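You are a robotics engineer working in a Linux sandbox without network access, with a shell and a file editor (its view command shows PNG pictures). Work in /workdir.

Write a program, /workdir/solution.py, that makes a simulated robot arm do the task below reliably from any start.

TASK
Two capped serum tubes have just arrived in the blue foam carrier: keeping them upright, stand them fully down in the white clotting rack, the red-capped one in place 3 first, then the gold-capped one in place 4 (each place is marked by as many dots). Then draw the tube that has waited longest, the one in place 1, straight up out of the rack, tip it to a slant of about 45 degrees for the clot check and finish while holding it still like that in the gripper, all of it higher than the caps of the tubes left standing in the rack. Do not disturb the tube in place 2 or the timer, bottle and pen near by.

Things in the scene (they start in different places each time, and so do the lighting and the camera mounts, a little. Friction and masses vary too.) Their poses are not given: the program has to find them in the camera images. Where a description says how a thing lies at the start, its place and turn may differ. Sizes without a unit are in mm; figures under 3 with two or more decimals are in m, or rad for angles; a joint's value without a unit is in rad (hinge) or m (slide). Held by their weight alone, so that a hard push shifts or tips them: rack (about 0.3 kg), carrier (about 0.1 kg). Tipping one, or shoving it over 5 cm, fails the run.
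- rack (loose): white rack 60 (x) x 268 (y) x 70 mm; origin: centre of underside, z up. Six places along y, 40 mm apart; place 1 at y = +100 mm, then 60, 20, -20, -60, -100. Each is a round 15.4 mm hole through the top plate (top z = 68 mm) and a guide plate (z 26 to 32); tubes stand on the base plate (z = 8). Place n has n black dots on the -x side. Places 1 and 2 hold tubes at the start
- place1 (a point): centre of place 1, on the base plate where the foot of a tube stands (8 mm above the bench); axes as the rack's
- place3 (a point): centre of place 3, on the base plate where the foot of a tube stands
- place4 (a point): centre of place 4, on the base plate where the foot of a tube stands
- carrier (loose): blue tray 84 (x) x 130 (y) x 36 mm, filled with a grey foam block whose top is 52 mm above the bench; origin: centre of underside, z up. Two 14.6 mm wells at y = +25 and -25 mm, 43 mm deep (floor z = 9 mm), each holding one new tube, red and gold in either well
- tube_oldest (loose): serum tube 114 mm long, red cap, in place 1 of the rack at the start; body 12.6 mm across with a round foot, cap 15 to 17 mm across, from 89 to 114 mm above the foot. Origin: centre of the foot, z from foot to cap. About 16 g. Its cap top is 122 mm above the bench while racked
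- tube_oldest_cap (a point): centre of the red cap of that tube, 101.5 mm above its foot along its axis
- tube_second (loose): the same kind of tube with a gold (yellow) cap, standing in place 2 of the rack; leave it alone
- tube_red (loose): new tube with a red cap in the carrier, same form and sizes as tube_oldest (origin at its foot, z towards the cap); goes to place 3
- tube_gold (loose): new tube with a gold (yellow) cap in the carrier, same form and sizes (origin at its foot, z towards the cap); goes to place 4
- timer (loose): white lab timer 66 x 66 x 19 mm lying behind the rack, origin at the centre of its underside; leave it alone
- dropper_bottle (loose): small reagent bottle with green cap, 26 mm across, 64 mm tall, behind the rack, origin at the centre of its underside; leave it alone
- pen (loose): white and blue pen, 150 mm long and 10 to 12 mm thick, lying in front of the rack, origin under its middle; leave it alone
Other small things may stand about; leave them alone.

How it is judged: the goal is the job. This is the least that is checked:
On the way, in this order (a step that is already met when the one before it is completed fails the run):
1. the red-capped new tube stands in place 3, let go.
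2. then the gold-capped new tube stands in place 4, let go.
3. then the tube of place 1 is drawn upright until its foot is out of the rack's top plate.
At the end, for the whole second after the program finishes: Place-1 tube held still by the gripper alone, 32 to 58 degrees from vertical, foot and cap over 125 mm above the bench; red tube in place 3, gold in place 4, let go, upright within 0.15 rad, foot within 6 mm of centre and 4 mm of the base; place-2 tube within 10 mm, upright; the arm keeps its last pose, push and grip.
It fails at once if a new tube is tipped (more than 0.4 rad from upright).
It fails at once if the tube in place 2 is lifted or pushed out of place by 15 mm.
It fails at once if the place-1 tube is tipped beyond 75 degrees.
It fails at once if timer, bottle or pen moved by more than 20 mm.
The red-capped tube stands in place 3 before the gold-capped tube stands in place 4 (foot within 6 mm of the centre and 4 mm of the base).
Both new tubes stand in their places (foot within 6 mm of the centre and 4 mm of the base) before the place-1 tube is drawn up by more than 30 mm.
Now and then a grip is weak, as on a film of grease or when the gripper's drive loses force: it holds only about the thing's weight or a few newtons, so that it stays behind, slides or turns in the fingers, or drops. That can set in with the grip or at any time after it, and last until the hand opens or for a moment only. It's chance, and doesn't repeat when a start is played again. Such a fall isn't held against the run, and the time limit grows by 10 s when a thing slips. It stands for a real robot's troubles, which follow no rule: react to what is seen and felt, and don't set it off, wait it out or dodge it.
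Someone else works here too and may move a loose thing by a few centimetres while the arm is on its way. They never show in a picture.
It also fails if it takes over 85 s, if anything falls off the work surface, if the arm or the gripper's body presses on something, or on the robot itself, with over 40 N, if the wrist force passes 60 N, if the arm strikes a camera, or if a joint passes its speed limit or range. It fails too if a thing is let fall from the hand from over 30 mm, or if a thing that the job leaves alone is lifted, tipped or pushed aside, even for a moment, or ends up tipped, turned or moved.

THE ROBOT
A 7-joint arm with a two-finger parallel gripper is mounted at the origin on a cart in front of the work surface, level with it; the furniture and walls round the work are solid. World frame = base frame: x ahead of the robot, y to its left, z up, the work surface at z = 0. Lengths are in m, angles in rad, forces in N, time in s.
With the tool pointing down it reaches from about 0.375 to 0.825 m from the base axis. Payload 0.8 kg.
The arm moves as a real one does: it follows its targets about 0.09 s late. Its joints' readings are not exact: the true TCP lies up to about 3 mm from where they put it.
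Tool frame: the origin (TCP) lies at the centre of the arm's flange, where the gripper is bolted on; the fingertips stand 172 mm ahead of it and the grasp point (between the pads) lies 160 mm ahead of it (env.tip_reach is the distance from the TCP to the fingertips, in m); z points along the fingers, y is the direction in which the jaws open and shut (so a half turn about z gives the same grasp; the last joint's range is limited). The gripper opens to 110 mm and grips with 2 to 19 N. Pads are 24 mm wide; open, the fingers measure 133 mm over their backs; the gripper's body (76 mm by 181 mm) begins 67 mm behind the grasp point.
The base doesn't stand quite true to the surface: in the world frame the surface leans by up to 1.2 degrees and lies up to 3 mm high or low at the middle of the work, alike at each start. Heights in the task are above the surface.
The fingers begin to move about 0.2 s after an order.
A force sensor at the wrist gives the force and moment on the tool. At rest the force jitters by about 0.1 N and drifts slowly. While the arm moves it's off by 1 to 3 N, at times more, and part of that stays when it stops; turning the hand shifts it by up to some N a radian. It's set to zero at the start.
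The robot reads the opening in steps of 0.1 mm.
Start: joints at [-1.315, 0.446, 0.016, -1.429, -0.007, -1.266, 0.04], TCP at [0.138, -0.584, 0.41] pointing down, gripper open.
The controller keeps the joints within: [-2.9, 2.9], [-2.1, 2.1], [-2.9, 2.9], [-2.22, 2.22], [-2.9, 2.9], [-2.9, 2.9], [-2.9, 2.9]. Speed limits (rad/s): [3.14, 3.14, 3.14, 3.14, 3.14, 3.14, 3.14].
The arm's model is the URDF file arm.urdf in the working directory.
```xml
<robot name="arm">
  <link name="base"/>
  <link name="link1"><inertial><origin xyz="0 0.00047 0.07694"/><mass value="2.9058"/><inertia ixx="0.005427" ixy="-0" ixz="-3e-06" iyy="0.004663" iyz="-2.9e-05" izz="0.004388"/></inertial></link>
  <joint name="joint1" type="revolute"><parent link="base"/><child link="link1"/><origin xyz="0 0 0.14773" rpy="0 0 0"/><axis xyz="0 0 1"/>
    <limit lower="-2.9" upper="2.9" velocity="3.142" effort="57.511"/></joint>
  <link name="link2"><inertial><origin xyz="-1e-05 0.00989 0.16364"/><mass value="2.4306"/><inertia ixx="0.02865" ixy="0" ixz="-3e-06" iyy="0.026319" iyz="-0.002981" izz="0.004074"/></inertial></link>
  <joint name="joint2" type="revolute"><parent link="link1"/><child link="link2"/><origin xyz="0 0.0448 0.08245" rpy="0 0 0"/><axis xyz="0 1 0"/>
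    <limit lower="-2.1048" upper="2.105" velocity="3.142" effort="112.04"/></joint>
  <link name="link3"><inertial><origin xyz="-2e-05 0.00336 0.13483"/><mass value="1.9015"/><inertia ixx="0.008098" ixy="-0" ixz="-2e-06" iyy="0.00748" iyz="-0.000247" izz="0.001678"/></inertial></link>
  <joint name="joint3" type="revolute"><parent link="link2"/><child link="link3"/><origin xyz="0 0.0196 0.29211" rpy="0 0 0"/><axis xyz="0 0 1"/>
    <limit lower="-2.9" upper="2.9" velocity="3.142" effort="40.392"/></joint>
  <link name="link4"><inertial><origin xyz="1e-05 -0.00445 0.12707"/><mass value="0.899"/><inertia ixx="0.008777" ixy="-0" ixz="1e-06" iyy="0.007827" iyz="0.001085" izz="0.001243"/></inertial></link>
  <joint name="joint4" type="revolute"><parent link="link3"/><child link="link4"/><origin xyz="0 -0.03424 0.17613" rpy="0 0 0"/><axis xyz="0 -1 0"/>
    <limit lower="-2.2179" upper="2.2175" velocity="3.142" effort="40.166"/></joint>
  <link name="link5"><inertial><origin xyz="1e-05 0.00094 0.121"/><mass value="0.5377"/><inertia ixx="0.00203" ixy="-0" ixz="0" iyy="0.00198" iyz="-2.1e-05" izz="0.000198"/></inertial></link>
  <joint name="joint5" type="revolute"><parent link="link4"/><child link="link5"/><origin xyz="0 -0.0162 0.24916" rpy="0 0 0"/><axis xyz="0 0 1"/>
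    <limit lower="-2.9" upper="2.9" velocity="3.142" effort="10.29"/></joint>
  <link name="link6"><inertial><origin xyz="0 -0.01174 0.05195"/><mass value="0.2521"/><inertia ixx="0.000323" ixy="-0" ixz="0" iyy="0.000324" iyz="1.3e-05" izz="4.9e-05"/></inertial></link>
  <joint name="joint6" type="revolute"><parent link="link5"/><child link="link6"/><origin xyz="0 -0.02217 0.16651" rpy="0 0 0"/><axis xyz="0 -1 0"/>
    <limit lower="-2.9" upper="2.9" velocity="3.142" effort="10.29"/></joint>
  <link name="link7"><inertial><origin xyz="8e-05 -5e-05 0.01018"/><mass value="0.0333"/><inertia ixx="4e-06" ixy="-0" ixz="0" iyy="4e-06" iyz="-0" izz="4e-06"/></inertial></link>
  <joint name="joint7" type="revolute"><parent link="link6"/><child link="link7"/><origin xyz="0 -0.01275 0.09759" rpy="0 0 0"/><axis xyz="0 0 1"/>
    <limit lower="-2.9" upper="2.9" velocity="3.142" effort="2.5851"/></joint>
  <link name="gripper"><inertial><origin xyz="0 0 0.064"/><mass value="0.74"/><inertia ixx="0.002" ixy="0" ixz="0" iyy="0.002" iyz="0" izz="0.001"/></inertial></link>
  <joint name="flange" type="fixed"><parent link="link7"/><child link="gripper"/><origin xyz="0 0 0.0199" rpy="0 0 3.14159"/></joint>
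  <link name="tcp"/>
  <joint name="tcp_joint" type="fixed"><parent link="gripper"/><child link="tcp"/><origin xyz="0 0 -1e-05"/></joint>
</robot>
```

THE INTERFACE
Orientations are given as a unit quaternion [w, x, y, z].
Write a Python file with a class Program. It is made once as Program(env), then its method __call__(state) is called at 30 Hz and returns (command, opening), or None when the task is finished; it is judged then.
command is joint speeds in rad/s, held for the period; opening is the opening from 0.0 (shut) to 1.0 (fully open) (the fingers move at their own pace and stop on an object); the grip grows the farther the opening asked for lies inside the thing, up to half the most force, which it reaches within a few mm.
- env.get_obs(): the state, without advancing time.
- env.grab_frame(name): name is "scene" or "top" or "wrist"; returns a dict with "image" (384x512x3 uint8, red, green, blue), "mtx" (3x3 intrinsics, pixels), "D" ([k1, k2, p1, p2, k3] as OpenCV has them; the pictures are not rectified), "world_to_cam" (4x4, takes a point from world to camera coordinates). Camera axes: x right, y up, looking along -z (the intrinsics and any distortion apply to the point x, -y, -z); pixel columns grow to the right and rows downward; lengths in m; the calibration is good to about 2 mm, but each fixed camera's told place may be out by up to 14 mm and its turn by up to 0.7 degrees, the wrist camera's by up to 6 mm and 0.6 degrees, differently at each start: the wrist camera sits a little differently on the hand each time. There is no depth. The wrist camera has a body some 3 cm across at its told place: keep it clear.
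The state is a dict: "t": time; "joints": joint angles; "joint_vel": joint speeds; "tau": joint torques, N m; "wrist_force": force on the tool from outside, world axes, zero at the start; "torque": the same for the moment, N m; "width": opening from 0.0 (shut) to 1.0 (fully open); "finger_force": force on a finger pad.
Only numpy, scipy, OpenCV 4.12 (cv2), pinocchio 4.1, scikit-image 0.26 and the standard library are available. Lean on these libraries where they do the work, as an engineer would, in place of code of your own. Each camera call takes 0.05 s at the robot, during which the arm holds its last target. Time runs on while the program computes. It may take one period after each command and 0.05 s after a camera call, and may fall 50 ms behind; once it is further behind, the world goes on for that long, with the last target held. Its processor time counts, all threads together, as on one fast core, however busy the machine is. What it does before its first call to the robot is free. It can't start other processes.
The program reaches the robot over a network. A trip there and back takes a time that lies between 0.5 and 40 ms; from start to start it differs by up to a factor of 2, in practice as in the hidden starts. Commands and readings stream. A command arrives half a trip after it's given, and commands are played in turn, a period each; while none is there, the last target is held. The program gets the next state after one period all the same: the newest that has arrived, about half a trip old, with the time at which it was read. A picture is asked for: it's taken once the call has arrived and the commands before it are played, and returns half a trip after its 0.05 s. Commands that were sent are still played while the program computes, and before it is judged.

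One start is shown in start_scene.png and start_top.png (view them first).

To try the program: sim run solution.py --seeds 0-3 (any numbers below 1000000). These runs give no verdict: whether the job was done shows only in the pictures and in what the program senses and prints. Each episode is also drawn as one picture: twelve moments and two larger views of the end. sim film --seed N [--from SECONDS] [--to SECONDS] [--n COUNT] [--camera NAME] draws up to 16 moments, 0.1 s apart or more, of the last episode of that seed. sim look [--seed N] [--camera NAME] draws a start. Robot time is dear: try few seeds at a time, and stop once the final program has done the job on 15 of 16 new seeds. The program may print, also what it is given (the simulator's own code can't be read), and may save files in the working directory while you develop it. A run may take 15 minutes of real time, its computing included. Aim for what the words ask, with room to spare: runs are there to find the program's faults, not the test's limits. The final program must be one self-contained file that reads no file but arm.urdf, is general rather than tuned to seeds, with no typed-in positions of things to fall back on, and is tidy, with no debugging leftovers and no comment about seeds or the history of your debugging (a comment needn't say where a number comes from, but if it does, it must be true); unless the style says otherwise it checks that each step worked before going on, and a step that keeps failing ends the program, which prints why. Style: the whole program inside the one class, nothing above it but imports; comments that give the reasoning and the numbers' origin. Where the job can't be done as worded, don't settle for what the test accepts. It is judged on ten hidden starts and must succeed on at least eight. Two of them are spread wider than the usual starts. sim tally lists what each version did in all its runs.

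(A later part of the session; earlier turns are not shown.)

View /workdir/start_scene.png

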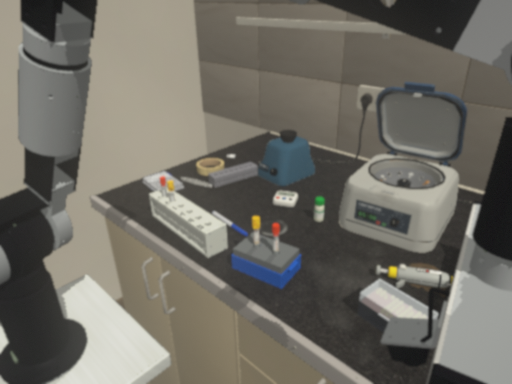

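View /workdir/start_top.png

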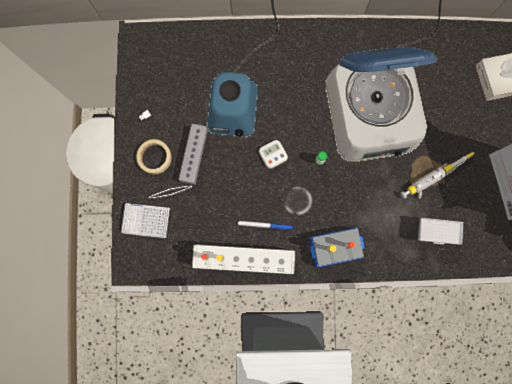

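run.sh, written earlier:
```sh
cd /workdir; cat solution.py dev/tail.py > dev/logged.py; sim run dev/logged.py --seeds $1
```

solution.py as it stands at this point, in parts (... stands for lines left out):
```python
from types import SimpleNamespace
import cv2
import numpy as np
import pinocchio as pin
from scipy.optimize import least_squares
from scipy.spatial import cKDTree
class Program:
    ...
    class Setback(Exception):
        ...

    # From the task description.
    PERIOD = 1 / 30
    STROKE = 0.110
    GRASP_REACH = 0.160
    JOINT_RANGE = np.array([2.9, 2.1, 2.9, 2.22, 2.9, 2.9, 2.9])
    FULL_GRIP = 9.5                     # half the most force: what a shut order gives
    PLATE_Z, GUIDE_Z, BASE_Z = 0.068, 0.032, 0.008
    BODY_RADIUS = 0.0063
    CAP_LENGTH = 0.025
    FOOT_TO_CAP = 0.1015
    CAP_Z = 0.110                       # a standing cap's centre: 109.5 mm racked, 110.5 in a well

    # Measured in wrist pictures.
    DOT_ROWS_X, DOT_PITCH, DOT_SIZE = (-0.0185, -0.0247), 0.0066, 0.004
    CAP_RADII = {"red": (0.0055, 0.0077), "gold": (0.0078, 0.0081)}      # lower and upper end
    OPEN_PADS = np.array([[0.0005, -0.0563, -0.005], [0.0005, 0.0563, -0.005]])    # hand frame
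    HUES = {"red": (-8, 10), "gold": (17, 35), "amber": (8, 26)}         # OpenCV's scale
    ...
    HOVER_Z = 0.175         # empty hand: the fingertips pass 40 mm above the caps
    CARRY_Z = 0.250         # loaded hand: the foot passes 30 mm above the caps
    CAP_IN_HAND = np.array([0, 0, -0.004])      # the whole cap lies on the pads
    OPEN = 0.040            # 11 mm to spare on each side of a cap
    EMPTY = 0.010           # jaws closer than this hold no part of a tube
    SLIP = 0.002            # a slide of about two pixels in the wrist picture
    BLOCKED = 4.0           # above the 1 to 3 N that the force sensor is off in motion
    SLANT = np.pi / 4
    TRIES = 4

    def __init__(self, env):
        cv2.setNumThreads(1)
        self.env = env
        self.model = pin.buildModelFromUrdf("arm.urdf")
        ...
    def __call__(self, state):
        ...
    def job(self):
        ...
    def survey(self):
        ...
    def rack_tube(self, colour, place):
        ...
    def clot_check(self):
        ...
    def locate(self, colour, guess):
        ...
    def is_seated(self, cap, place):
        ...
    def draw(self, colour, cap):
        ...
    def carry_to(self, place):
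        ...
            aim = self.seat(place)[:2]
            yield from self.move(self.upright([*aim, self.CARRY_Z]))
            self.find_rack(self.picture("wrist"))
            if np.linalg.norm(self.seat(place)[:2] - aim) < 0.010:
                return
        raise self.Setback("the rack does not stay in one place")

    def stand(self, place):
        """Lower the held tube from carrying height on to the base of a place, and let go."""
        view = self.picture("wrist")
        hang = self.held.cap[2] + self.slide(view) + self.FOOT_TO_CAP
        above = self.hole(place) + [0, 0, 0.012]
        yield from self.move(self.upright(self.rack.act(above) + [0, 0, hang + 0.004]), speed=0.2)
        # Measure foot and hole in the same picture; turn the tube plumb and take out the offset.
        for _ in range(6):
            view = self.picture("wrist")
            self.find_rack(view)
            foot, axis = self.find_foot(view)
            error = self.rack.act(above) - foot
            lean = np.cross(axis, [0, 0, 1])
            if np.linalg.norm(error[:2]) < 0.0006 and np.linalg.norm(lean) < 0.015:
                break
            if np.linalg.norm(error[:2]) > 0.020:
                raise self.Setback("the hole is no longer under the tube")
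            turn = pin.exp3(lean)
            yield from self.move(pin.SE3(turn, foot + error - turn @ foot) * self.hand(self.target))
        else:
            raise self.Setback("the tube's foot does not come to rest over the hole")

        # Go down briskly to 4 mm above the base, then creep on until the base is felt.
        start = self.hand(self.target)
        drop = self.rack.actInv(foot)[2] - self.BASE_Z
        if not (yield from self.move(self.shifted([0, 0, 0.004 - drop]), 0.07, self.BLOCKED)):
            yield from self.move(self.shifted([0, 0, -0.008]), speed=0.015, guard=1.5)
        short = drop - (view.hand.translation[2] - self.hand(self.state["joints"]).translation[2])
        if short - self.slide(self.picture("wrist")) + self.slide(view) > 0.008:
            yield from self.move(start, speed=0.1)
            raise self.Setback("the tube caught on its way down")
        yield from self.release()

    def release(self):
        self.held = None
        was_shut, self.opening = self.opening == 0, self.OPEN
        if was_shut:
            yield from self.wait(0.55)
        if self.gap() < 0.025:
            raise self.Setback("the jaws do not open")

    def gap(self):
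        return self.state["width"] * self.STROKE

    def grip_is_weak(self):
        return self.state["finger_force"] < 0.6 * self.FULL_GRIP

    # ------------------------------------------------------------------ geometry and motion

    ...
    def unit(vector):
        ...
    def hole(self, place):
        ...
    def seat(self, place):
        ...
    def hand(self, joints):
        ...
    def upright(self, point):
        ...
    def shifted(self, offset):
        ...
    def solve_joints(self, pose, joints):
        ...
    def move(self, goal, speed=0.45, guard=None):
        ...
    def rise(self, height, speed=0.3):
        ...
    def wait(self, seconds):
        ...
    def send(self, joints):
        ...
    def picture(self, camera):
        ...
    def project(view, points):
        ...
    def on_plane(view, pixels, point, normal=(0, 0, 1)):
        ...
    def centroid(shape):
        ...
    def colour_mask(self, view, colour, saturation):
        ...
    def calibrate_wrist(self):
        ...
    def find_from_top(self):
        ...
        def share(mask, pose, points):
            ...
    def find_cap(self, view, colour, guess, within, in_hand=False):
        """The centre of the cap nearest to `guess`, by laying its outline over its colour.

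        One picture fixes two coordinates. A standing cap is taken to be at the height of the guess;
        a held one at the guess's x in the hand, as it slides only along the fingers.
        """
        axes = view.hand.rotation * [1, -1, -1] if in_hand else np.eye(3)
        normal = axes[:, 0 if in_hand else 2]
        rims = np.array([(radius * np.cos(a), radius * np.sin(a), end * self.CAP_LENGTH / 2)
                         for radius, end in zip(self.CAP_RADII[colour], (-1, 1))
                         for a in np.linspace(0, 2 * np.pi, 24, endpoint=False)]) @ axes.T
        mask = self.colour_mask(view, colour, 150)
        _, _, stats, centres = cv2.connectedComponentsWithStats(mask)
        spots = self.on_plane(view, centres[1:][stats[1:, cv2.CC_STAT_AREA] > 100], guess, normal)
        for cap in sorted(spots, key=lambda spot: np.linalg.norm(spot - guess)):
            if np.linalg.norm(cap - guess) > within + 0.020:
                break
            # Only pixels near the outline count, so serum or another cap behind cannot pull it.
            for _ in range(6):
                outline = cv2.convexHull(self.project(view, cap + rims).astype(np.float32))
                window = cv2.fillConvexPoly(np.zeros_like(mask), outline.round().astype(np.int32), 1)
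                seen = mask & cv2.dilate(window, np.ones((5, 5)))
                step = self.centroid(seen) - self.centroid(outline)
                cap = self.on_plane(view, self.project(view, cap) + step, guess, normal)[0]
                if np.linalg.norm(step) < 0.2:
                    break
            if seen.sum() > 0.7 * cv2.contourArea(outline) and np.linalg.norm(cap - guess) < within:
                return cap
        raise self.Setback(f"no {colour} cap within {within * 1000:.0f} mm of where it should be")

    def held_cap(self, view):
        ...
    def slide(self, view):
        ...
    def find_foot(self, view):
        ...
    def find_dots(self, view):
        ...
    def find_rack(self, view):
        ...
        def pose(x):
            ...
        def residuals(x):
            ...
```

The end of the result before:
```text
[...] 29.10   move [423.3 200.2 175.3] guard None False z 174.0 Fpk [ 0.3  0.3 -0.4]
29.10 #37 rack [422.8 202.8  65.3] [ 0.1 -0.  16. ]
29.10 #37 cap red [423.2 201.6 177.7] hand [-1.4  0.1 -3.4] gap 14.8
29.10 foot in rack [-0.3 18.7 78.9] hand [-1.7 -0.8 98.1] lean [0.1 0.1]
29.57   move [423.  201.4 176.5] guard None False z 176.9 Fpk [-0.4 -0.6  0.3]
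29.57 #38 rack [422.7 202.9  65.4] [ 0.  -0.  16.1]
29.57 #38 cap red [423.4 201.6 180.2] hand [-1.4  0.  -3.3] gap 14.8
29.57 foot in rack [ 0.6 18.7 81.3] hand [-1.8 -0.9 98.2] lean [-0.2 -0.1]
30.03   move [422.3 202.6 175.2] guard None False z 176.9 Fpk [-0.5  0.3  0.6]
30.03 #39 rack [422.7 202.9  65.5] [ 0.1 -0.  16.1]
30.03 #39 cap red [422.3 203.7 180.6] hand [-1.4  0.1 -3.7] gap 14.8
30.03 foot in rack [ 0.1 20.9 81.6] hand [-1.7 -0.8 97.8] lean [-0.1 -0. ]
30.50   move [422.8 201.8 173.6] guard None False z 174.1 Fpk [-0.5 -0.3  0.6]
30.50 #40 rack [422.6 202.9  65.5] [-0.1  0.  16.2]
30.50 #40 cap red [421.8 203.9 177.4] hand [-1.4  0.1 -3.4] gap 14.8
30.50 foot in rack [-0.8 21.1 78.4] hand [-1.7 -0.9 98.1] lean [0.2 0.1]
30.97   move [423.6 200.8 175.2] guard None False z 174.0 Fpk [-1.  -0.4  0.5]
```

```bash
cd /workdir; cat solution.py > dev/p3.py; cat >> dev/p3.py <<'E'
_B=Program
class Program(_B):
    def job(s):
        s.target=np.array(s.state['joints']); s.sent=s.target.copy(); s.hist=[s.target]*8; s.trim=np.zeros(7); s.ki=0; s.lk=0; s.T=[]
        s.rack=pin.SE3.Identity()
        yield from s.move(s.upright([.5,-.2,.28]))
        for s.ki,s.lk in ((0,0),(3,0),(6,0),(9,3)):
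            for d,v in (([0,.03,0],.2),([0,0,-.06],.2),([.001,-.001,0],.2),([0,0,-.06],.07),([0,0,.12],.3)):
                yield from s.move(s.shifted(np.array(d)),v); yield from s.wait(.4)
        np.save('/workdir/data/id.npy',np.array(s.T))
    def send(s,j):
        s.target=j; s.hist.append(j)
        ref=.5*(s.hist[-5]+s.hist[-5])
        s.trim+=s.PERIOD*(s.ki*(ref-s.state['joints'])-s.lk*s.trim)
        v=(j+s.trim-s.sent)/s.PERIOD; s.sent=j+s.trim
        s.T.append(np.r_[s.state['t'],s.hand(j).translation,s.hand(s.state['joints']).translation,j,s.state['joints'],s.sent])
        yield v
E
sim run dev/p3.py --seeds 1; cat > dev/plot.py <<'E'
import numpy as np,cv2
def plot(t,Y,lim,h=300,w=1800):
    im=np.full((h,w,3),255,np.uint8)
    for g in np.linspace(-lim,lim,9):y=int(h/2-g/lim*h/2);cv2.line(im,(0,y),(w,y),(200,200,200));cv2.putText(im,'%g'%g,(0,y),0,.4,0)
    X=(t-t[0])/(t[-1]-t[0])*w
    for g in np.arange(np.ceil(t[0]),t[-1]):x=int(np.interp(g,t,X));cv2.line(im,(x,0),(x,h),(230,230,230));cv2.putText(im,'%g'%g,(x,h-3),0,.4,0)
    for y,c in zip(Y.T,[(0,0,255),(0,160,0),(255,0,0),(0,0,0),(200,0,200)]):cv2.polylines(im,[np.c_[X,np.clip(h/2-y/lim*h/2,-5,h+5)].astype(np.int32)],0,c,1,16)
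    return im
E
python3 - <<'E'
import sys;sys.path.insert(0,'dev')
from plot import *
T=np.load('data/id.npy');t=T[:,0]
for L in (3,3.25,3.5,3.75,4,4.25,4.5,5):
    r=np.stack([np.interp(np.arange(len(t))-L,np.arange(len(t)),T[:,i]) for i in (1,2,3)],1);print(L,np.abs(T[:70,4:7]-r[:70]).mean(0)*1e3)
e=(T[4:,4:7]-T[:-4,1:4])*1e3;ej=(T[4:,14:21]-T[:-4,7:14])*1e3
cv2.imwrite('m.png',np.vstack([plot(t[4:],np.gradient(T[4:,1:4],axis=0)*30,.2),plot(t[4:],e,4,500),plot(t[4:],ej[:,[0,1,3,5,4]],8,400)]))
E
```

View /workdir/m.png

```text
seed 1: ran (30.67 s)
  peaks (forces smoothed over 0.04 s; joint_speed as a share of its limit): {'wrist_N': 1.26, 'joint_speed': 0.32}
seed 1 drawn, picture: /workdir/pics/film_8_1.png
1 run
3 [6.66537276 5.98762253 0.61362601]
3.25 [5.3741482  4.61986489 0.69301476]
3.5 [4.08292364 3.27017354 0.7767939 ]
3.75 [2.79169908 1.99237119 0.86072056]
4 [1.50047452 1.0349186  0.95074763]
4.25 [1.31707666 1.11085388 1.04420061]
4.5 [1.79748059 2.3834706  1.14036357]
5 [3.81543908 5.01877915 1.3462753 ]
```

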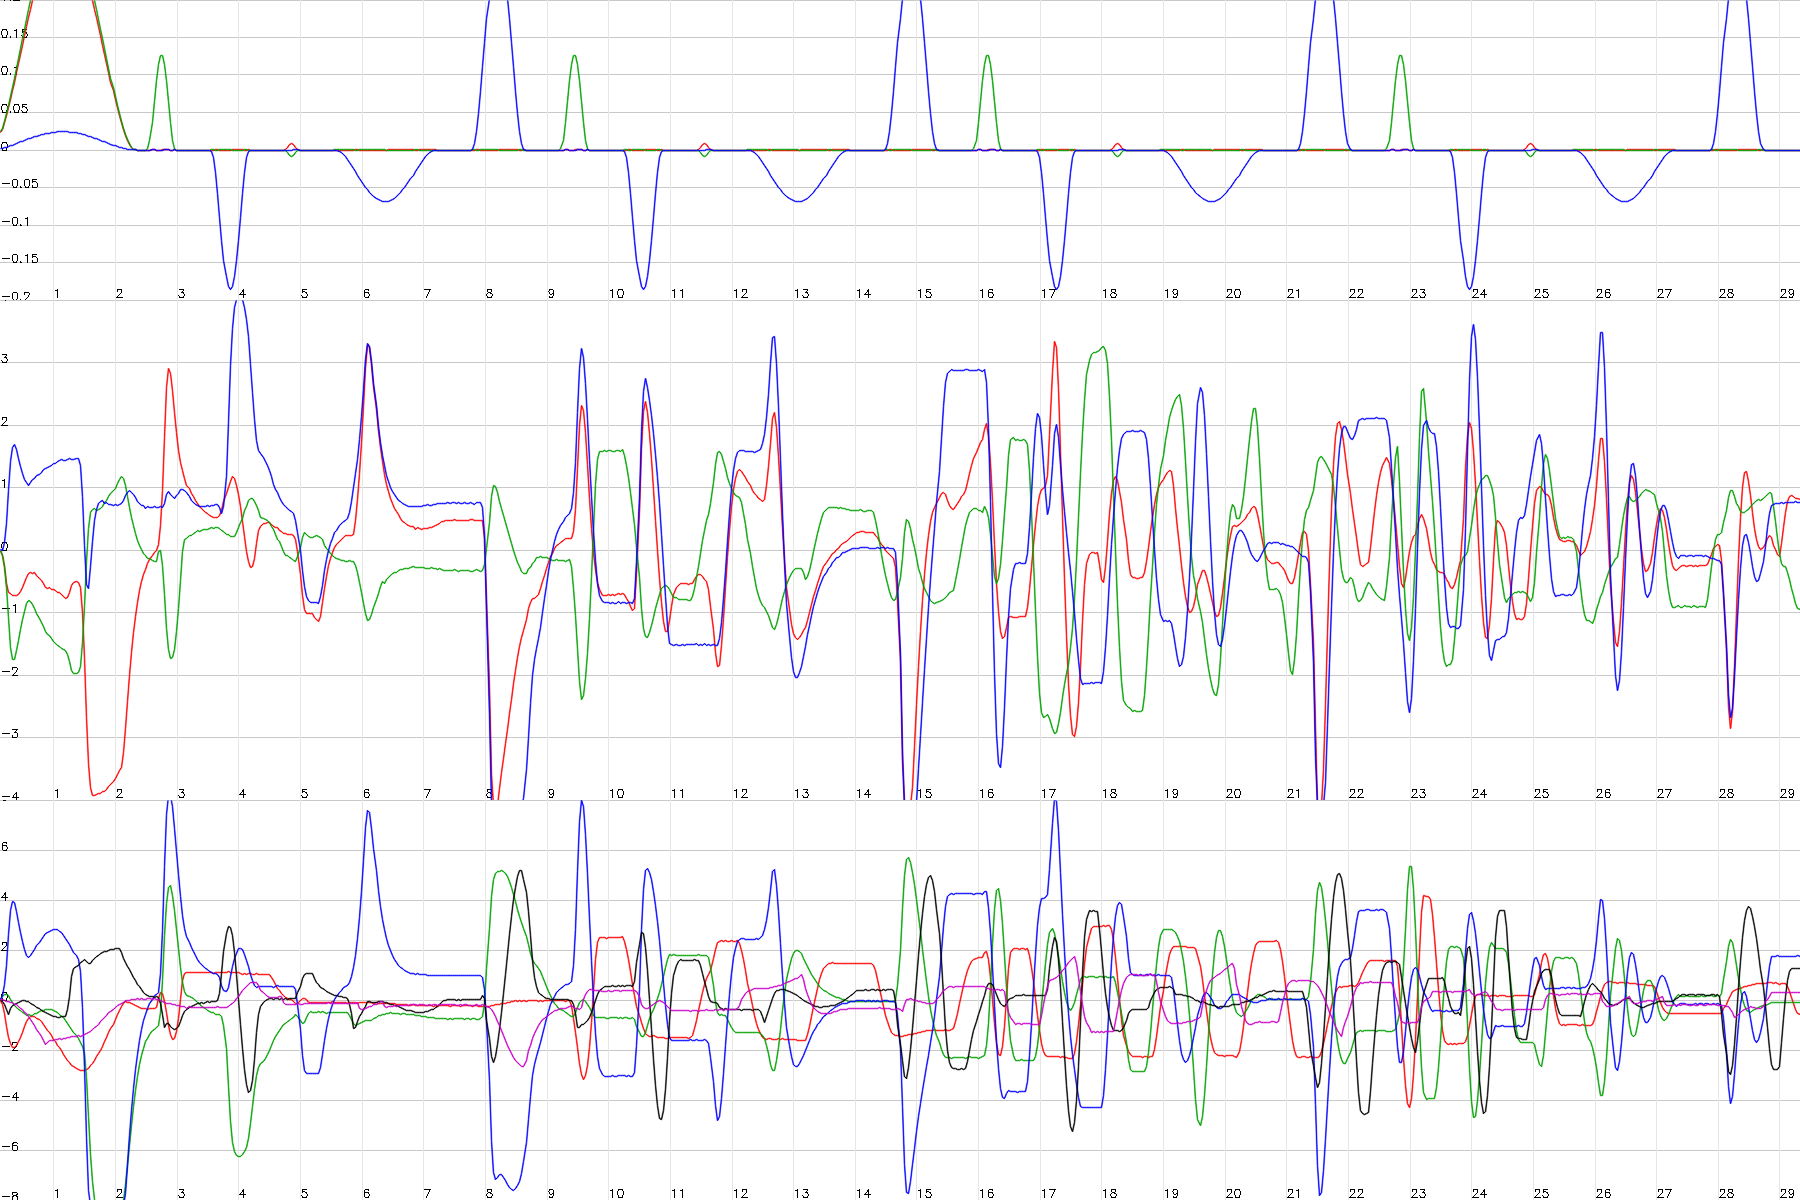

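```bash
cd /workdir; python3 - <<'E'
s=open('solution.py').read()
a=s.index("    def stand(self"); b=s.index("    def release(self")
s=s[:a]+'''    def stand(self, place):
        """Lower the held tube from carrying height on to the base of a place, and let go."""
        hang = self.held.cap[2] + self.slide(self.picture("wrist")) + self.FOOT_TO_CAP
        mouth = self.rack.act(self.hole(place))
        yield from self.move(self.upright(mouth + [0, 0, hang + 0.030]), speed=0.2)
        # Friction throws the hand some 3 mm off whenever a joint reverses, so the aim is
        # corrected on the way down rather than by small moves to and fro.
        view, foot, plumb = self.aim(place)
        yield from self.move(plumb(self.PLATE_Z + 0.008), speed=0.06)
        view, foot, plumb = self.aim(place)
        # The round foot finds its own way in from a little beyond the 1.4 mm of play.
        if np.linalg.norm((foot - self.hole(place))[:2]) > 0.0025:
            raise self.Setback("the tube's foot is not over the hole")

        # Go down to 4 mm above the base, then creep on until the base is felt.
        if not (yield from self.move(plumb(self.BASE_Z + 0.004), speed=0.07, guard=self.BLOCKED)):
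            yield from self.move(plumb(self.BASE_Z - 0.004), speed=0.015, guard=self.TOUCH)
        end = self.picture("wrist")
        sunk = (view.hand.translation - end.hand.translation)[2] + self.slide(end) - self.slide(view)
        if foot[2] - sunk > self.BASE_Z + 0.008:
            yield from self.rise(view.hand.translation[2], speed=0.1)
            raise self.Setback("the tube caught on its way down")
        yield from self.release()

    def aim(self, place):
        """Measure the held tube and the rack in one picture.

        Returns the picture, the foot in the rack's frame, and a function giving the hand pose
        that holds the tube plumb on the place's axis, with its foot at a height in the rack.
        """
        view = self.picture("wrist")
        self.find_rack(view)
        foot, axis = self.find_foot(view)
        mouth = self.rack.act(self.hole(place))
        if np.linalg.norm((mouth - foot)[:2]) > 0.020:
            raise self.Setback("the hole is no longer under the tube")
        turn = pin.exp3(np.cross(axis, [0, 0, 1]))

        def plumb(height):
            return pin.SE3(turn, mouth + [0, 0, height - self.PLATE_Z] - turn @ foot) * view.hand

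        return view, self.rack.actInv(foot), plumb

'''+s[b:]
s=s.replace('''    SLANT = np''','''    TOUCH = 1.5             # at a creep the sensor is off by well under 1 N
    SLANT = np''').replace("PLATE_Z, GUIDE_Z, BASE_Z = 0.068, 0.032, 0.008","PLATE_Z, BASE_Z = 0.068, 0.008")
s=s.replace("cv2.dilate(window, np.ones((5, 5)))","cv2.dilate(window, np.ones((3, 3)))").replace("            for _ in range(6):\n                outline","            for _ in range(8):\n                outline")
open('solution.py','w').write(s)
E
rm data/r_*; bash dev/run.sh 1; cat data/r_*.txt
```

```text
seed 1: ran (85.78 s)
  peaks (forces smoothed over 0.04 s; joint_speed as a share of its limit): {'wrist_N': 5.39, 'joint_speed': 0.32}
  printed:
      [dev] cap shift [ 11.1 -16.5  -7.6] 3.8
      [dev] cap shift [  8.5 -19.3  -1.5] 21.8
    43.3 s, the clot check: the point [0.5 0.3 0.2] is out of reach
    57.0 s, the clot check: the point [0.5 0.3 0.2] is out of reach
    70.6 s, the clot check: the point [0.5 0.3 0.2] is out of reach
    84.3 s, the clot check: the point [0.5 0.3 0.2] is out of reach
    Stopped: the clot check failed 4 times, for the reasons above.
      [dev] tag 996177
seed 1 drawn, picture: /workdir/pics/film_9_1.png
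1 run
0.09 mount [3.4 4.7 1.9]
2.89   move [422.4 -78.5 175. ] guard None False z 175.6 Fpk [2.7 2.5 3.3]
2.89 #2 cap red [ 446.5 -143.4  110. ] hand [68.7 -6.5 65.6] gap 40.0
3.80   move [ 446.5 -143.4  175. ] guard None False z 175.4 Fpk [-1.9 -1.   1.2]
3.80 #3 cap red [ 446.9 -145.9  110. ] hand [ 2.3  0.9 65.4] gap 40.0
3.80 located red [ 446.4 -143.4  102.4] in rack [ -58.2 -336.2  102.4]
4.53   move [ 446.4 -143.4  137.4] guard None False z 138.4 Fpk [ 1.1 -0.9  1.3]
4.53 #4 cap red [ 445.9 -142.8  102.4] hand [-1.4  1.8 36. ] gap 40.0
5.73   move [ 445.9 -142.8   98.4] guard 4.0 False z 98.9 Fpk [-0.7 -0.9 -1.1]
5.73 #5 cap red [ 445.5 -142.2  102.4] hand [-1.4  0.5 -3.5] gap 40.0
6.47 #6 cap red [ 445.9 -142.   102.4] hand [-1.4  0.1 -3.5] gap 14.8
7.24   move [ 445.9 -142.8  118.4] guard None False z 118.3 Fpk [-1.1 -1.  -2. ]
7.24 #7 cap red [ 445.1 -142.   121.7] hand [-1.4  0.  -3.3] gap 14.8
8.78   move [ 445.9 -142.8  250. ] guard None False z 250.6 Fpk [1.2 1.4 1.9]
10.51   move [410.7 215.8 250. ] guard None False z 251.0 Fpk [ 1.5 -1.9  2. ]
10.51 #8 rack [423.2 203.6  65.2] [ 0.1  0.  16.2]
11.14   move [423.2 203.6 250. ] guard None False z 250.5 Fpk [-1.2  1.1  1.1]
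11.14 #9 rack [423.1 203.4  65.6] [ 0.1 -0.  16.2]
11.14 #10 cap red [423.1 205.1 254.1] hand [-1.4  0.  -3.6] gap 14.8
12.08   move [423.1 203.4 193.5] guard None False z 194.8 Fpk [-1.4 -1.9  1.7]
12.08 #11 rack [422.8 203.   65. ] [-0.1 -0.  16.1]
12.08 #11 cap red [423.7 205.3 198.9] hand [-1.4  0.3 -4.2] gap 14.8
12.08 foot in rack [  2.7  22.1 100.5] hand [-1.5 -0.7 97.3] lean [-0.7 -0.3]
13.15   move [423.5 201.7 170.3] guard None False z 170.8 Fpk [-0.6  0.6  1.3]
13.15 #12 rack [422.7 202.8  65.5] [ 0.1 -0.  16.1]
13.15 #12 cap red [423.6 203.1 174.2] hand [-1.4  0.  -3.4] gap 14.8
13.15 foot in rack [ 1.  20.2 75.2] hand [-1.7 -0.9 98.1] lean [-0.  -0.1]
15.12   move [423.2 201.5 107.6] guard 4.0 False z 108.3 Fpk [-1.2  0.9  1.1]
16.35   move [423.2 201.5  99.6] guard 1.5 False z 100.2 Fpk [-0.3  0.4 -0.7]
16.35 #13 cap red [423.3 203.  103.5] hand [-1.4  0.1 -3.3] gap 14.8
16.35 #13 cap red [423.6 203.1 174.2] hand [-1.4  0.  -3.4] gap 14.8
17.82   move [423.2 201.5 175. ] guard None False z 173.7 Fpk [ 1.   0.8 -2.2]
18.58   move [408.9 250.9 175. ] guard None False z 176.4 Fpk [0.8 1.1 1.3]
18.58 #14 cap red [423.5 205.2 110. ] hand [48.5 -0.9 66.1] gap 40.0
19.38   move [423.5 205.2 175. ] guard None False z 175.6 Fpk [-0.8 -1.7 -1.5]
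19.38 #15 cap red [423.6 204.2 110. ] hand [ 1.   1.5 65.7] gap 40.0
19.38 located red [423.3 205.6 106. ] in rack [  1.3  22.6 108.5]
19.38 #16 rack [422.8 202.9  65.4] [ 0.1  0.  16.1]
20.89   move [417.  -28.6 175. ] guard None False z 175.7 Fpk [-2.3  2.4  1.8]
20.89 #17 cap gold [439.6 -95.9 110. ] hand [70.8 -3.1 65.8] gap 40.0
21.82   move [439.6 -95.9 175. ] guard None False z 175.4 Fpk [-1.1  1.5 -1.3]
21.82 #18 cap gold [439.5 -96.5 110. ] hand [ 0.7  0.3 65.4] gap 40.0
21.82 located gold [439.4 -96.  108.5] in rack [ -66.8 -271.7  111.7]
22.52   move [439.4 -96.  143.5] guard None False z 144.0 Fpk [ 1.3 -0.8 -1. ]
22.52 #19 cap gold [439.2 -96.2 108.5] hand [-0.5  1.2 35.5] gap 40.0
23.73   move [439.2 -96.2 104.5] guard 4.0 False z 105.0 Fpk [ 0.9  0.6 -1.5]
23.73 #20 cap gold [439.  -96.4 108.5] hand [-0.2  0.8 -3.5] gap 40.0
24.47 #21 cap gold [439.9 -96.2 108.5] hand [-0.1 -0.  -3.5] gap 14.9
25.23   move [439.2 -96.2 124.5] guard None False z 124.5 Fpk [ 1.2 -0.7 -1.5]
25.23 #22 cap gold [439.  -96.2 128. ] hand [-0.1 -0.  -3.4] gap 14.9
26.70   move [439.2 -96.2 250. ] guard None False z 250.6 Fpk [ 2.4 -0.9 -1.2]
28.13   move [433.9 164.4 250. ] guard None False z 251.3 Fpk [-1.3 -1.3  1.4]
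28.13 #23 rack [423.  203.1  65.9] [-0.  -0.  16.1]
28.13 #24 cap gold [434.3 163.6 254. ] hand [-0.1 -0.  -3.1] gap 14.9
29.07   move [434.1 164.7 194.3] guard None False z 195.6 Fpk [ 1.2 -2.3  1.8]
29.07 #25 rack [422.6 202.7  65.6] [ 0.1 -0.  16.1]
29.07 #25 cap gold [435.3 164.8 199.7] hand [-0.1  0.2 -4.2] gap 14.9
29.07 foot in rack [  4.2 -17.6 100.7] hand [-2.4 -2.  97.2] lean [-1.  -1.6]
30.24   move [433.9 164.1 170.8] guard None False z 171.4 Fpk [-1.3  0.5 -0.5]
30.24 #26 rack [422.4 202.6  65.7] [ 0.2 -0.  16.1]
30.24 #26 cap gold [434.4 164.5 174.6] hand [-0.1 -0.  -3.2] gap 14.9
30.24 foot in rack [  0.8 -19.6  75.5] hand [-2.7 -2.  98.2] lean [ 0.1 -0.1]
32.24   move [433.5 163.9 107.8] guard 4.0 False z 108.5 Fpk [-1.  -0.8  1.1]
33.11   move [433.5 163.9  99.8] guard 1.5 True z 103.9 Fpk [-0.6 -0.4  5.9]
33.11 #27 cap gold [434.4 164.4 107.3] hand [-0.1 -0.  -3.4] gap 14.9
33.11 #27 cap gold [434.4 164.5 174.6] hand [-0.1 -0.  -3.2] gap 14.9
34.58   move [434.  164.1 175. ] guard None False z 174.6 Fpk [-1.1 -1.4 -2. ]
35.34   move [419.6 212.2 175. ] guard None False z 175.9 Fpk [-1.3 -2.1 -1.1]
35.34 #28 cap gold [434.7 166.7 110. ] hand [48.5 -1.2 65.9] gap 40.0
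36.15   move [434.7 166.7 175. ] guard None False z 176.3 Fpk [ 0.8 -0.9  1.3]
36.15 #29 cap gold [434.5 166.1 110. ] hand [ 0.6  2.  66.1] gap 40.0
36.15 located gold [434.3 166.8 108.1] in rack [  1.5 -17.5 110.5]
36.15 #30 rack [422.5 202.6  65.9] [ 0.3 -0.  16.1]
37.48   move [386.5 327.5 175. ] guard None False z 175.6 Fpk [-1.4 -1.5 -2.1]
37.48 #31 cap red [400.8 278.7 110. ] hand [50.3 -0.5 65.6] gap 40.0
38.32   move [400.8 278.7 175. ] guard None False z 175.7 Fpk [-1.5  1.1 -1.2]
38.32 #32 cap red [401.  277.8 110. ] hand [ 0.8  1.1 65.7] gap 40.0
38.32 located red [400.7 279.2 105.9] in rack [  0.2  99.9 107.6]
38.32 #33 rack [423.3 203.3  64.8] [ 0.1  0.  16.1]
39.12   move [400.7 279.2 140.9] guard None False z 141.3 Fpk [-1.   0.4 -2. ]
39.12 #34 cap red [400.5 278.8 105.9] hand [-0.5  0.6 35.3] gap 40.0
40.33   move [400.5 278.8 101.9] guard 4.0 False z 102.5 Fpk [-0.7 -1.1  1. ]
40.33 #35 cap red [400.3 278.6 105.9] hand [ 0.4  0.8 -3.4] gap 40.0
41.06 #36 cap red [401.  278.7 105.9] hand [ 0.5  0.1 -3.4] gap 14.9
41.83   move [400.5 278.8 121.9] guard None False z 121.7 Fpk [ 0.8 -1.2  1.2]
41.83 #37 cap red [400.2 277.9 125.3] hand [ 0.5  0.1 -3.5] gap 14.9
43.33   move [400.5 278.8 250. ] guard None False z 250.6 Fpk [1.6 2.1 1.8]
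43.93   move [401.1 280.2 250. ] guard None False z 252.0 Fpk [-0.3  0.3  0.3]
43.93 #38 rack [422.6 203.4  64.4] [ 0.1 -0.  16.7]
43.93 #39 cap red [401.7 279.6 255.2] hand [ 0.5  0.1 -3.2] gap 14.9
44.87   move [399.7 280.  192.9] guard None False z 194.2 Fpk [-1.7  1.4  1.2]
44.87 #40 rack [422.3 203.   64.8] [ 0.  -0.  16.6]
44.87 #40 cap red [401.2 279.9 197.3] hand [ 0.5  0.1 -3.2] gap 14.9
44.87 foot in rack [  2.5 102.1  98.9] hand [-1.7 -0.4 98.3] lean [-0.  -1.4]
45.93   move [399.3 280.1 171.2] guard None False z 171.7 Fpk [-0.7 -0.6  0.9]
45.93 #41 rack [422.2 202.9  64.8] [ 0.1 -0.  16.7]
45.93 #41 cap red [399.8 280.  175. ] hand [ 0.5  0.1 -3.2] gap 14.9
45.93 foot in rack [  1.  100.3  76.6] hand [-1.6 -0.6 98.3] lean [-0.2 -0. ]
47.94   move [399.1 279.9 107.2] guard 4.0 False z 107.9 Fpk [-1.   1.1 -1.1]
48.91   move [399.1 279.9  99.2] guard 1.5 True z 102.0 Fpk [-0.6 -0.4  5.5]
48.91 #42 cap red [399.9 280.  105.7] hand [ 0.5  0.1 -3.6] gap 14.9
48.91 #42 cap red [399.8 280.  175. ] hand [ 0.5  0.1 -3.2] gap 14.9
50.38   move [399.6 280.3 175. ] guard None False z 174.5 Fpk [-0.9 -1.2 -1.3]
51.14   move [384.8 327.4 175. ] guard None False z 175.9 Fpk [1.7 1.3 1.1]
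51.14 #43 cap red [400.5 281.4 110. ] hand [49.  -1.2 65.8] gap 40.0
51.94   move [400.5 281.4 175. ] guard None False z 175.7 Fpk [1.2 1.  0.9]
51.94 #44 cap red [400.8 280.4 110. ] hand [ 0.9  1.1 65.7] gap 40.0
51.94 located red [400.5 281.9 105.4] in rack [  1.9 102.  108.5]
51.94 #45 rack [422.3 202.9  64.9] [ 0.1  0.  16.7]
52.75   move [400.5 281.9 140.4] guard None False z 140.7 Fpk [0.7 1.  1.3]
52.75 #46 cap red [400.3 281.8 105.4] hand [-0.3  0.5 35.3] gap 40.0
53.95   move [400.3 281.8 101.4] guard 4.0 False z 102.0 Fpk [ 0.8 -0.9 -0.9]
53.95 #47 cap red [400.1 281.6 105.4] hand [ 0.3  0.8 -3.4] gap 40.0
54.68 #48 cap red [400.8 281.6 105.4] hand [ 0.5  0.  -3.5] gap 14.9
55.45   move [400.3 281.8 121.4] guard None False z 121.3 Fpk [ 2.   0.9 -1.6]
55.45 #49 cap red [400.2 280.9 124.8] hand [ 0.5  0.  -3.4] gap 14.9
56.96   move [400.3 281.8 250. ] guard None False z 250.6 Fpk [ 2.  -1.5 -1.7]
57.56   move [399.3 279.5 250. ] guard None False z 252.6 Fpk [-0.4  0.8 -0.5]
57.56 #50 rack [422.2 203.2  64.1] [ 0.4 -0.  16.8]
57.56 #51 cap red [400.9 281.  255.7] hand [ 0.5  0.  -3.3] gap 14.9
58.49   move [399.1 279.8 192.9] guard None False z 194.3 Fpk [-1.1 -1.3  1.6]
58.49 #52 rack [421.9 202.8  64.8] [ 0.1 -0.  16.8]
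58.49 #52 cap red [399.6 279.5 197.6] hand [ 0.5  0.  -3.3] gap 14.9
58.49 foot in rack [-0.6 98.6 99.2] hand [ 1.9  1.7 98.2] lean [0.6 0.9]
59.56   move [398.7 279.9 171.1] guard None False z 171.7 Fpk [ 0.9  0.8 -0.6]
59.56 #53 rack [421.9 202.6  65.1] [ 0.3 -0.  16.8]
59.56 #53 cap red [399.2 279.7 174.9] hand [ 0.5  0.  -3.3] gap 14.9
59.56 foot in rack [  0.8 100.3  75.9] hand [ 1.9  1.7 98.2] lean [-0.1 -0. ]
61.52   move [398.6 279.7 107.8] guard 4.0 False z 108.4 Fpk [-0.9 -1.2 -1.3]
62.56   move [398.6 279.7  99.8] guard 1.5 True z 101.8 Fpk [-0.6  0.6  4.1]
62.56 #54 cap red [399.7 279.3 105.3] hand [ 0.5 -0.  -3.5] gap 14.9
62.56 #54 cap red [399.2 279.7 174.9] hand [ 0.5  0.  -3.3] gap 14.9
64.03   move [399.3 279.7 175. ] guard None False z 174.9 Fpk [-1.9  0.9  1.8]
64.80   move [384.2 327.1 175. ] guard None False z 175.9 Fpk [-1.5 -1.5 -0.7]
64.80 #55 cap red [399.8 281.5 110. ] hand [48.  -1.  65.9] gap 40.0
65.60   move [399.8 281.5 175. ] guard None False z 175.8 Fpk [ 1.2 -1.5 -1.1]
65.60 #56 cap red [400.  280.5 110. ] hand [ 0.2  1.3 65.7] gap 40.0
65.60 located red [399.6 282.  105.7] in rack [  1.7 102.6 108.1]
65.60 #57 rack [421.9 202.7  65. ] [ 0.2  0.  16.8]
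66.40   move [399.6 282.  140.7] guard None False z 141.0 Fpk [-1.2 -1.1 -1.5]
66.40 #58 cap red [399.5 281.8 105.7] hand [-0.4  0.5 35.3] gap 40.0
67.61   move [399.5 281.8 101.7] guard 4.0 False z 102.2 Fpk [-0.6 -1.4 -1. ]
67.61 #59 cap red [399.3 281.5 105.7] hand [ 0.4  0.8 -3.4] gap 40.0
68.34 #60 cap red [400.1 281.6 105.7] hand [ 0.6  0.  -3.5] gap 14.9
69.11   move [399.5 281.8 121.7] guard None False z 121.5 Fpk [ 1.7 -0.7 -1.3]
69.11 #61 cap red [399.4 280.8 125. ] hand [ 0.6  0.1 -3.4] gap 14.9
70.61   move [399.5 281.8 250. ] guard None False z 250.6 Fpk [-1.4  2.1  1.7]
71.21   move [398.8 279.3 250. ] guard None False z 252.5 Fpk [-0.6 -0.4  0.4]
71.21 #62 rack [421.9 203.   64.8] [ 0.4 -0.  17. ]
71.21 #63 cap red [400.6 280.2 255.8] hand [ 0.6  0.  -3.4] gap 14.9
72.15   move [398.5 279.5 193.4] guard None False z 194.8 Fpk [1.4 0.9 1.3]
72.15 #64 rack [421.6 202.6  65. ] [ 0.1  0.  17. ]
72.15 #64 cap red [399.1 279.  198.1] hand [ 0.6  0.  -3.3] gap 14.9
72.15 foot in rack [-0.4 97.7 99.5] hand [ 2.8  1.4 98.1] lean [0.3 1.3]
73.25   move [398.1 279.8 171.3] guard None False z 171.9 Fpk [-0.8  0.9 -1. ]
73.25 #65 rack [421.6 202.4  64.4] [ 0.3  0.  17. ]
73.25 #65 cap red [398.7 279.4 175.2] hand [ 0.6  0.  -3.4] gap 14.9
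73.25 foot in rack [  0.7 100.4  76.8] hand [ 2.8  1.5 98.1] lean [-0. -0.]
75.25   move [398.1 279.5 107.1] guard 4.0 False z 107.7 Fpk [ 1.  -0.9 -1.2]
76.22   move [398.1 279.5  99.1] guard 1.5 True z 102.0 Fpk [-0.9  0.6  5.5]
76.22 #66 cap red [399.  279.4 105.5] hand [ 0.6  0.1 -3.5] gap 14.9
76.22 #66 cap red [398.7 279.4 175.2] hand [ 0.6  0.  -3.4] gap 14.9
77.68   move [398.6 279.9 175. ] guard None False z 174.4 Fpk [0.9 2.  1.3]
78.45   move [383.6 326.7 175. ] guard None False z 176.2 Fpk [-0.9  1.3 -1.4]
78.45 #67 cap red [399.3 280.7 110. ] hand [48.6 -0.9 66.1] gap 40.0
79.26   move [399.3 280.7 175. ] guard None False z 175.7 Fpk [-0.8 -1.5  1.6]
79.26 #68 cap red [399.6 279.8 110. ] hand [ 0.8  1.  65.7] gap 40.0
79.26 located red [399.3 281.2 106. ] in rack [  1.7 102.2 109. ]
79.26 #69 rack [421.6 202.5  65.1] [ 0.  0. 17.]
80.06   move [399.3 281.2 141. ] guard None False z 141.3 Fpk [ 2.1 -0.8  1.8]
80.06 #70 cap red [399.1 280.9 106. ] hand [-0.4  0.6 35.3] gap 40.0
81.26   move [399.1 280.9 102. ] guard 4.0 False z 102.5 Fpk [-1.1 -0.9 -1.5]
81.26 #71 cap red [398.9 280.7 106. ] hand [ 0.4  0.8 -3.4] gap 40.0
82.00 #72 cap red [399.6 280.7 106. ] hand [ 0.5  0.1 -3.5] gap 14.9
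82.77   move [399.1 280.9 122. ] guard None False z 121.8 Fpk [ 1.4  1.1 -1.8]
82.77 #73 cap red [398.9 280.  125.4] hand [ 0.5  0.1 -3.5] gap 14.9
84.27   move [399.1 280.9 250. ] guard None False z 250.6 Fpk [-1.3 -1.8  1.8]
```

```bash
cd /workdir; cat > dev/off.py <<'E'
import sys;sys.path.insert(0,'/workdir')
import numpy as np,pickle,cv2,pinocchio as pin,glob
from types import SimpleNamespace as NS
from solution import Program
np.set_printoptions(precision=2,suppress=True,linewidth=170)
P=Program(None)
def V(o,i):
    f=o[i][1]
    if f['rack'] is not None:P.rack=pin.SE3(f['rack'])
    P.held=NS(**f['held']) if f['held'] else None
    return NS(rgb=f['image'],hsv=cv2.cvtColor(f['image'],cv2.COLOR_RGB2HSV),mtx=f['mtx'],lens=f['D'],pose=pin.SE3(f['pose']),hand=pin.SE3(f['hand']) if f['hand'] is not None else None)
def load(t):return pickle.load(open('data/r_%s.pkl'%t,'rb'))
def crop(v,col,c,k=8):
    rims=np.array([(r*np.cos(a),r*np.sin(a),e*.0125) for r,e in zip(P.CAP_RADII[col],(-1,1)) for a in np.linspace(0,6.28,40)])
    u=P.project(v,c)[0].round().astype(int)-30;im=cv2.resize(v.rgb[u[1]:u[1]+60,u[0]:u[0]+60,::-1],None,fx=k,fy=k,interpolation=0)
    cv2.polylines(im,[cv2.convexHull(((P.project(v,c+rims)-u+.5)*k).astype(np.int32))],1,(255,255,0));return im
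E
python3 - <<'E'
import sys;sys.path.insert(0,'dev')
from off import *
o=load(996177);ims=[]
for i,col,g in ((2,'red',(446,-143,107)),(3,'red',(446,-143,107)),(5,'red',(446,-143,107)),(11,'red',(423,205,199)),(17,'gold',(439,-96,108)),(18,'gold',(439,-96,108)),(31,'red',(400,279,107)),(32,'red',(400,279,107))):
    v=V(o,i);c=P.find_cap(v,col,np.array(g)/1e3,.02);ims.append(crop(v,col,c));print(i,c*1e3,np.abs(o[i][2]['joint_vel']).max(),(P.hand(o[i][2]['joints']).translation-v.hand.translation)*1e3)
cv2.imwrite('m.png',np.vstack([np.hstack(ims[:4]),np.hstack(ims[4:])]))
P.state=dict(wrist_force=np.zeros(3));P.held=None
def go(g,**k):return max(np.abs(v).max() for v in P.move(g,**k))
for x in (.37,.5,.7):
  for y in (.08,.2,.35):
    for yaw in (-.5,0,.5):
        P.rack=pin.SE3(pin.rpy.rpyToMatrix(0,0,yaw),np.zeros(3));P.target=np.array([-1.315, 0.446, 0.016, -1.429, -0.007, -1.266, 0.04])
        try:
            go(P.upright([.45,-.1,.175]));go(P.upright([x,y,.1]));go(P.upright([x,y,.25]));h=P.hand(P.target);p=h.translation.copy();p[:2]*=.55/np.linalg.norm(p[:2])
            v=go(pin.SE3(h.rotation@pin.rpy.rpyToMatrix(-np.pi/4,0,0),p),speed=.15);print(x,y,yaw,round(v,2),P.target)
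        except Exception as e:print(x,y,yaw,e)
E
```

View /workdir/m.png

```text
2 [ 446.62 -143.32  107.  ] 0.005555014286610563 [-0.05  0.    0.01]
3 [ 446.69 -144.88  107.  ] 0.0037478088418268557 [-0.  0.  0.]
5 [ 446.   -144.84  107.  ] 0.0008076321070467663 [-0.01  0.01  0.01]
11 [423.71 205.2  199.  ] 0.006247108360765555 [0.02 0.04 0.05]
17 [439.7  -95.88 108.  ] 0.00317449632531743 [-0.    0.01  0.  ]
18 [439.38 -95.79 108.  ] 0.0031330138146076756 [-0.03 -0.   -0.02]
31 [400.82 279.1  107.  ] 0.010887696528214605 [-0.08 -0.04 -0.  ]
32 [400.73 278.83 107.  ] 0.0038817200570081547 [-0.01  0.01  0.01]
0.37 0.08 -0.5 0.44 [ 0.05  0.74  0.02 -1.12  0.41 -1.95  2.16]
0.37 0.08 0 0.5 [ 0.18  0.81  0.02 -1.    0.14 -2.1   1.79]
0.37 0.08 0.5 0.48 [ 0.31  0.81  0.02 -1.04 -0.15 -2.07  1.38]
0.37 0.2 -0.5 0.41 [ 0.26  0.66  0.02 -1.24  0.53 -1.82  2.33]
0.37 0.2 0 0.52 [ 0.39  0.78  0.02 -1.05  0.3  -2.04  2.01]
0.37 0.2 0.5 0.56 [ 0.52  0.82  0.02 -1.    0.01 -2.11  1.61]
0.37 0.35 -0.5 0.56 [ 0.47  0.59  0.02 -1.37  0.63 -1.67  2.47]
0.37 0.35 0 0.68 [ 0.58  0.73  0.02 -1.14  0.43 -1.94  2.18]
0.37 0.35 0.5 0.8 [ 0.71  0.81  0.02 -1.01  0.17 -2.09  1.82]
0.5 0.08 -0.5 0.7 [ 0.01  0.75  0.02 -1.1   0.38 -1.98  2.12]
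0.5 0.08 0 0.8 [ 0.14  0.82  0.02 -1.    0.11 -2.1   1.74]
0.5 0.08 0.5 0.77 [ 0.27  0.8   0.02 -1.05 -0.19 -2.06  1.33]
0.5 0.2 -0.5 0.74 [ 0.18  0.7   0.02 -1.19  0.48 -1.88  2.26]
0.5 0.2 0 0.93 [ 0.3   0.79  0.02 -1.03  0.24 -2.07  1.92]
0.5 0.2 0.5 0.96 [ 0.43  0.82  0.02 -1.01 -0.06 -2.1   1.51]
0.5 0.35 -0.5 0.47 [ 0.35  0.63  0.02 -1.29  0.57 -1.76  2.39]
0.5 0.35 0 0.59 [ 0.47  0.76  0.02 -1.09  0.36 -2.    2.09]
0.5 0.35 0.5 0.68 [ 0.6   0.82  0.02 -1.    0.08 -2.11  1.7 ]
0.7 0.08 -0.5 0.32 [-0.03  0.76  0.02 -1.09  0.36 -1.99  2.09]
0.7 0.08 0 0.39 [ 0.1   0.82  0.02 -1.    0.09 -2.11  1.7 ]
0.7 0.08 0.5 0.35 [ 0.23  0.79  0.02 -1.07 -0.21 -2.04  1.3 ]
0.7 0.2 -0.5 0.24 [ 0.1   0.72  0.02 -1.15  0.44 -1.93  2.2 ]
0.7 0.2 0 0.33 [ 0.23  0.81  0.02 -1.01  0.18 -2.09  1.84]
0.7 0.2 0.5 0.33 [ 0.36  0.81  0.02 -1.03 -0.12 -2.08  1.43]
0.7 0.35 -0.5 0.23 [ 0.24  0.67  0.02 -1.22  0.52 -1.84  2.31]
0.7 0.35 0 0.2 [ 0.36  0.78  0.02 -1.04  0.28 -2.04  1.98]
0.7 0.35 0.5 0.23 [ 0.49  0.82  0.02 -1.   -0.01 -2.11  1.58]
```

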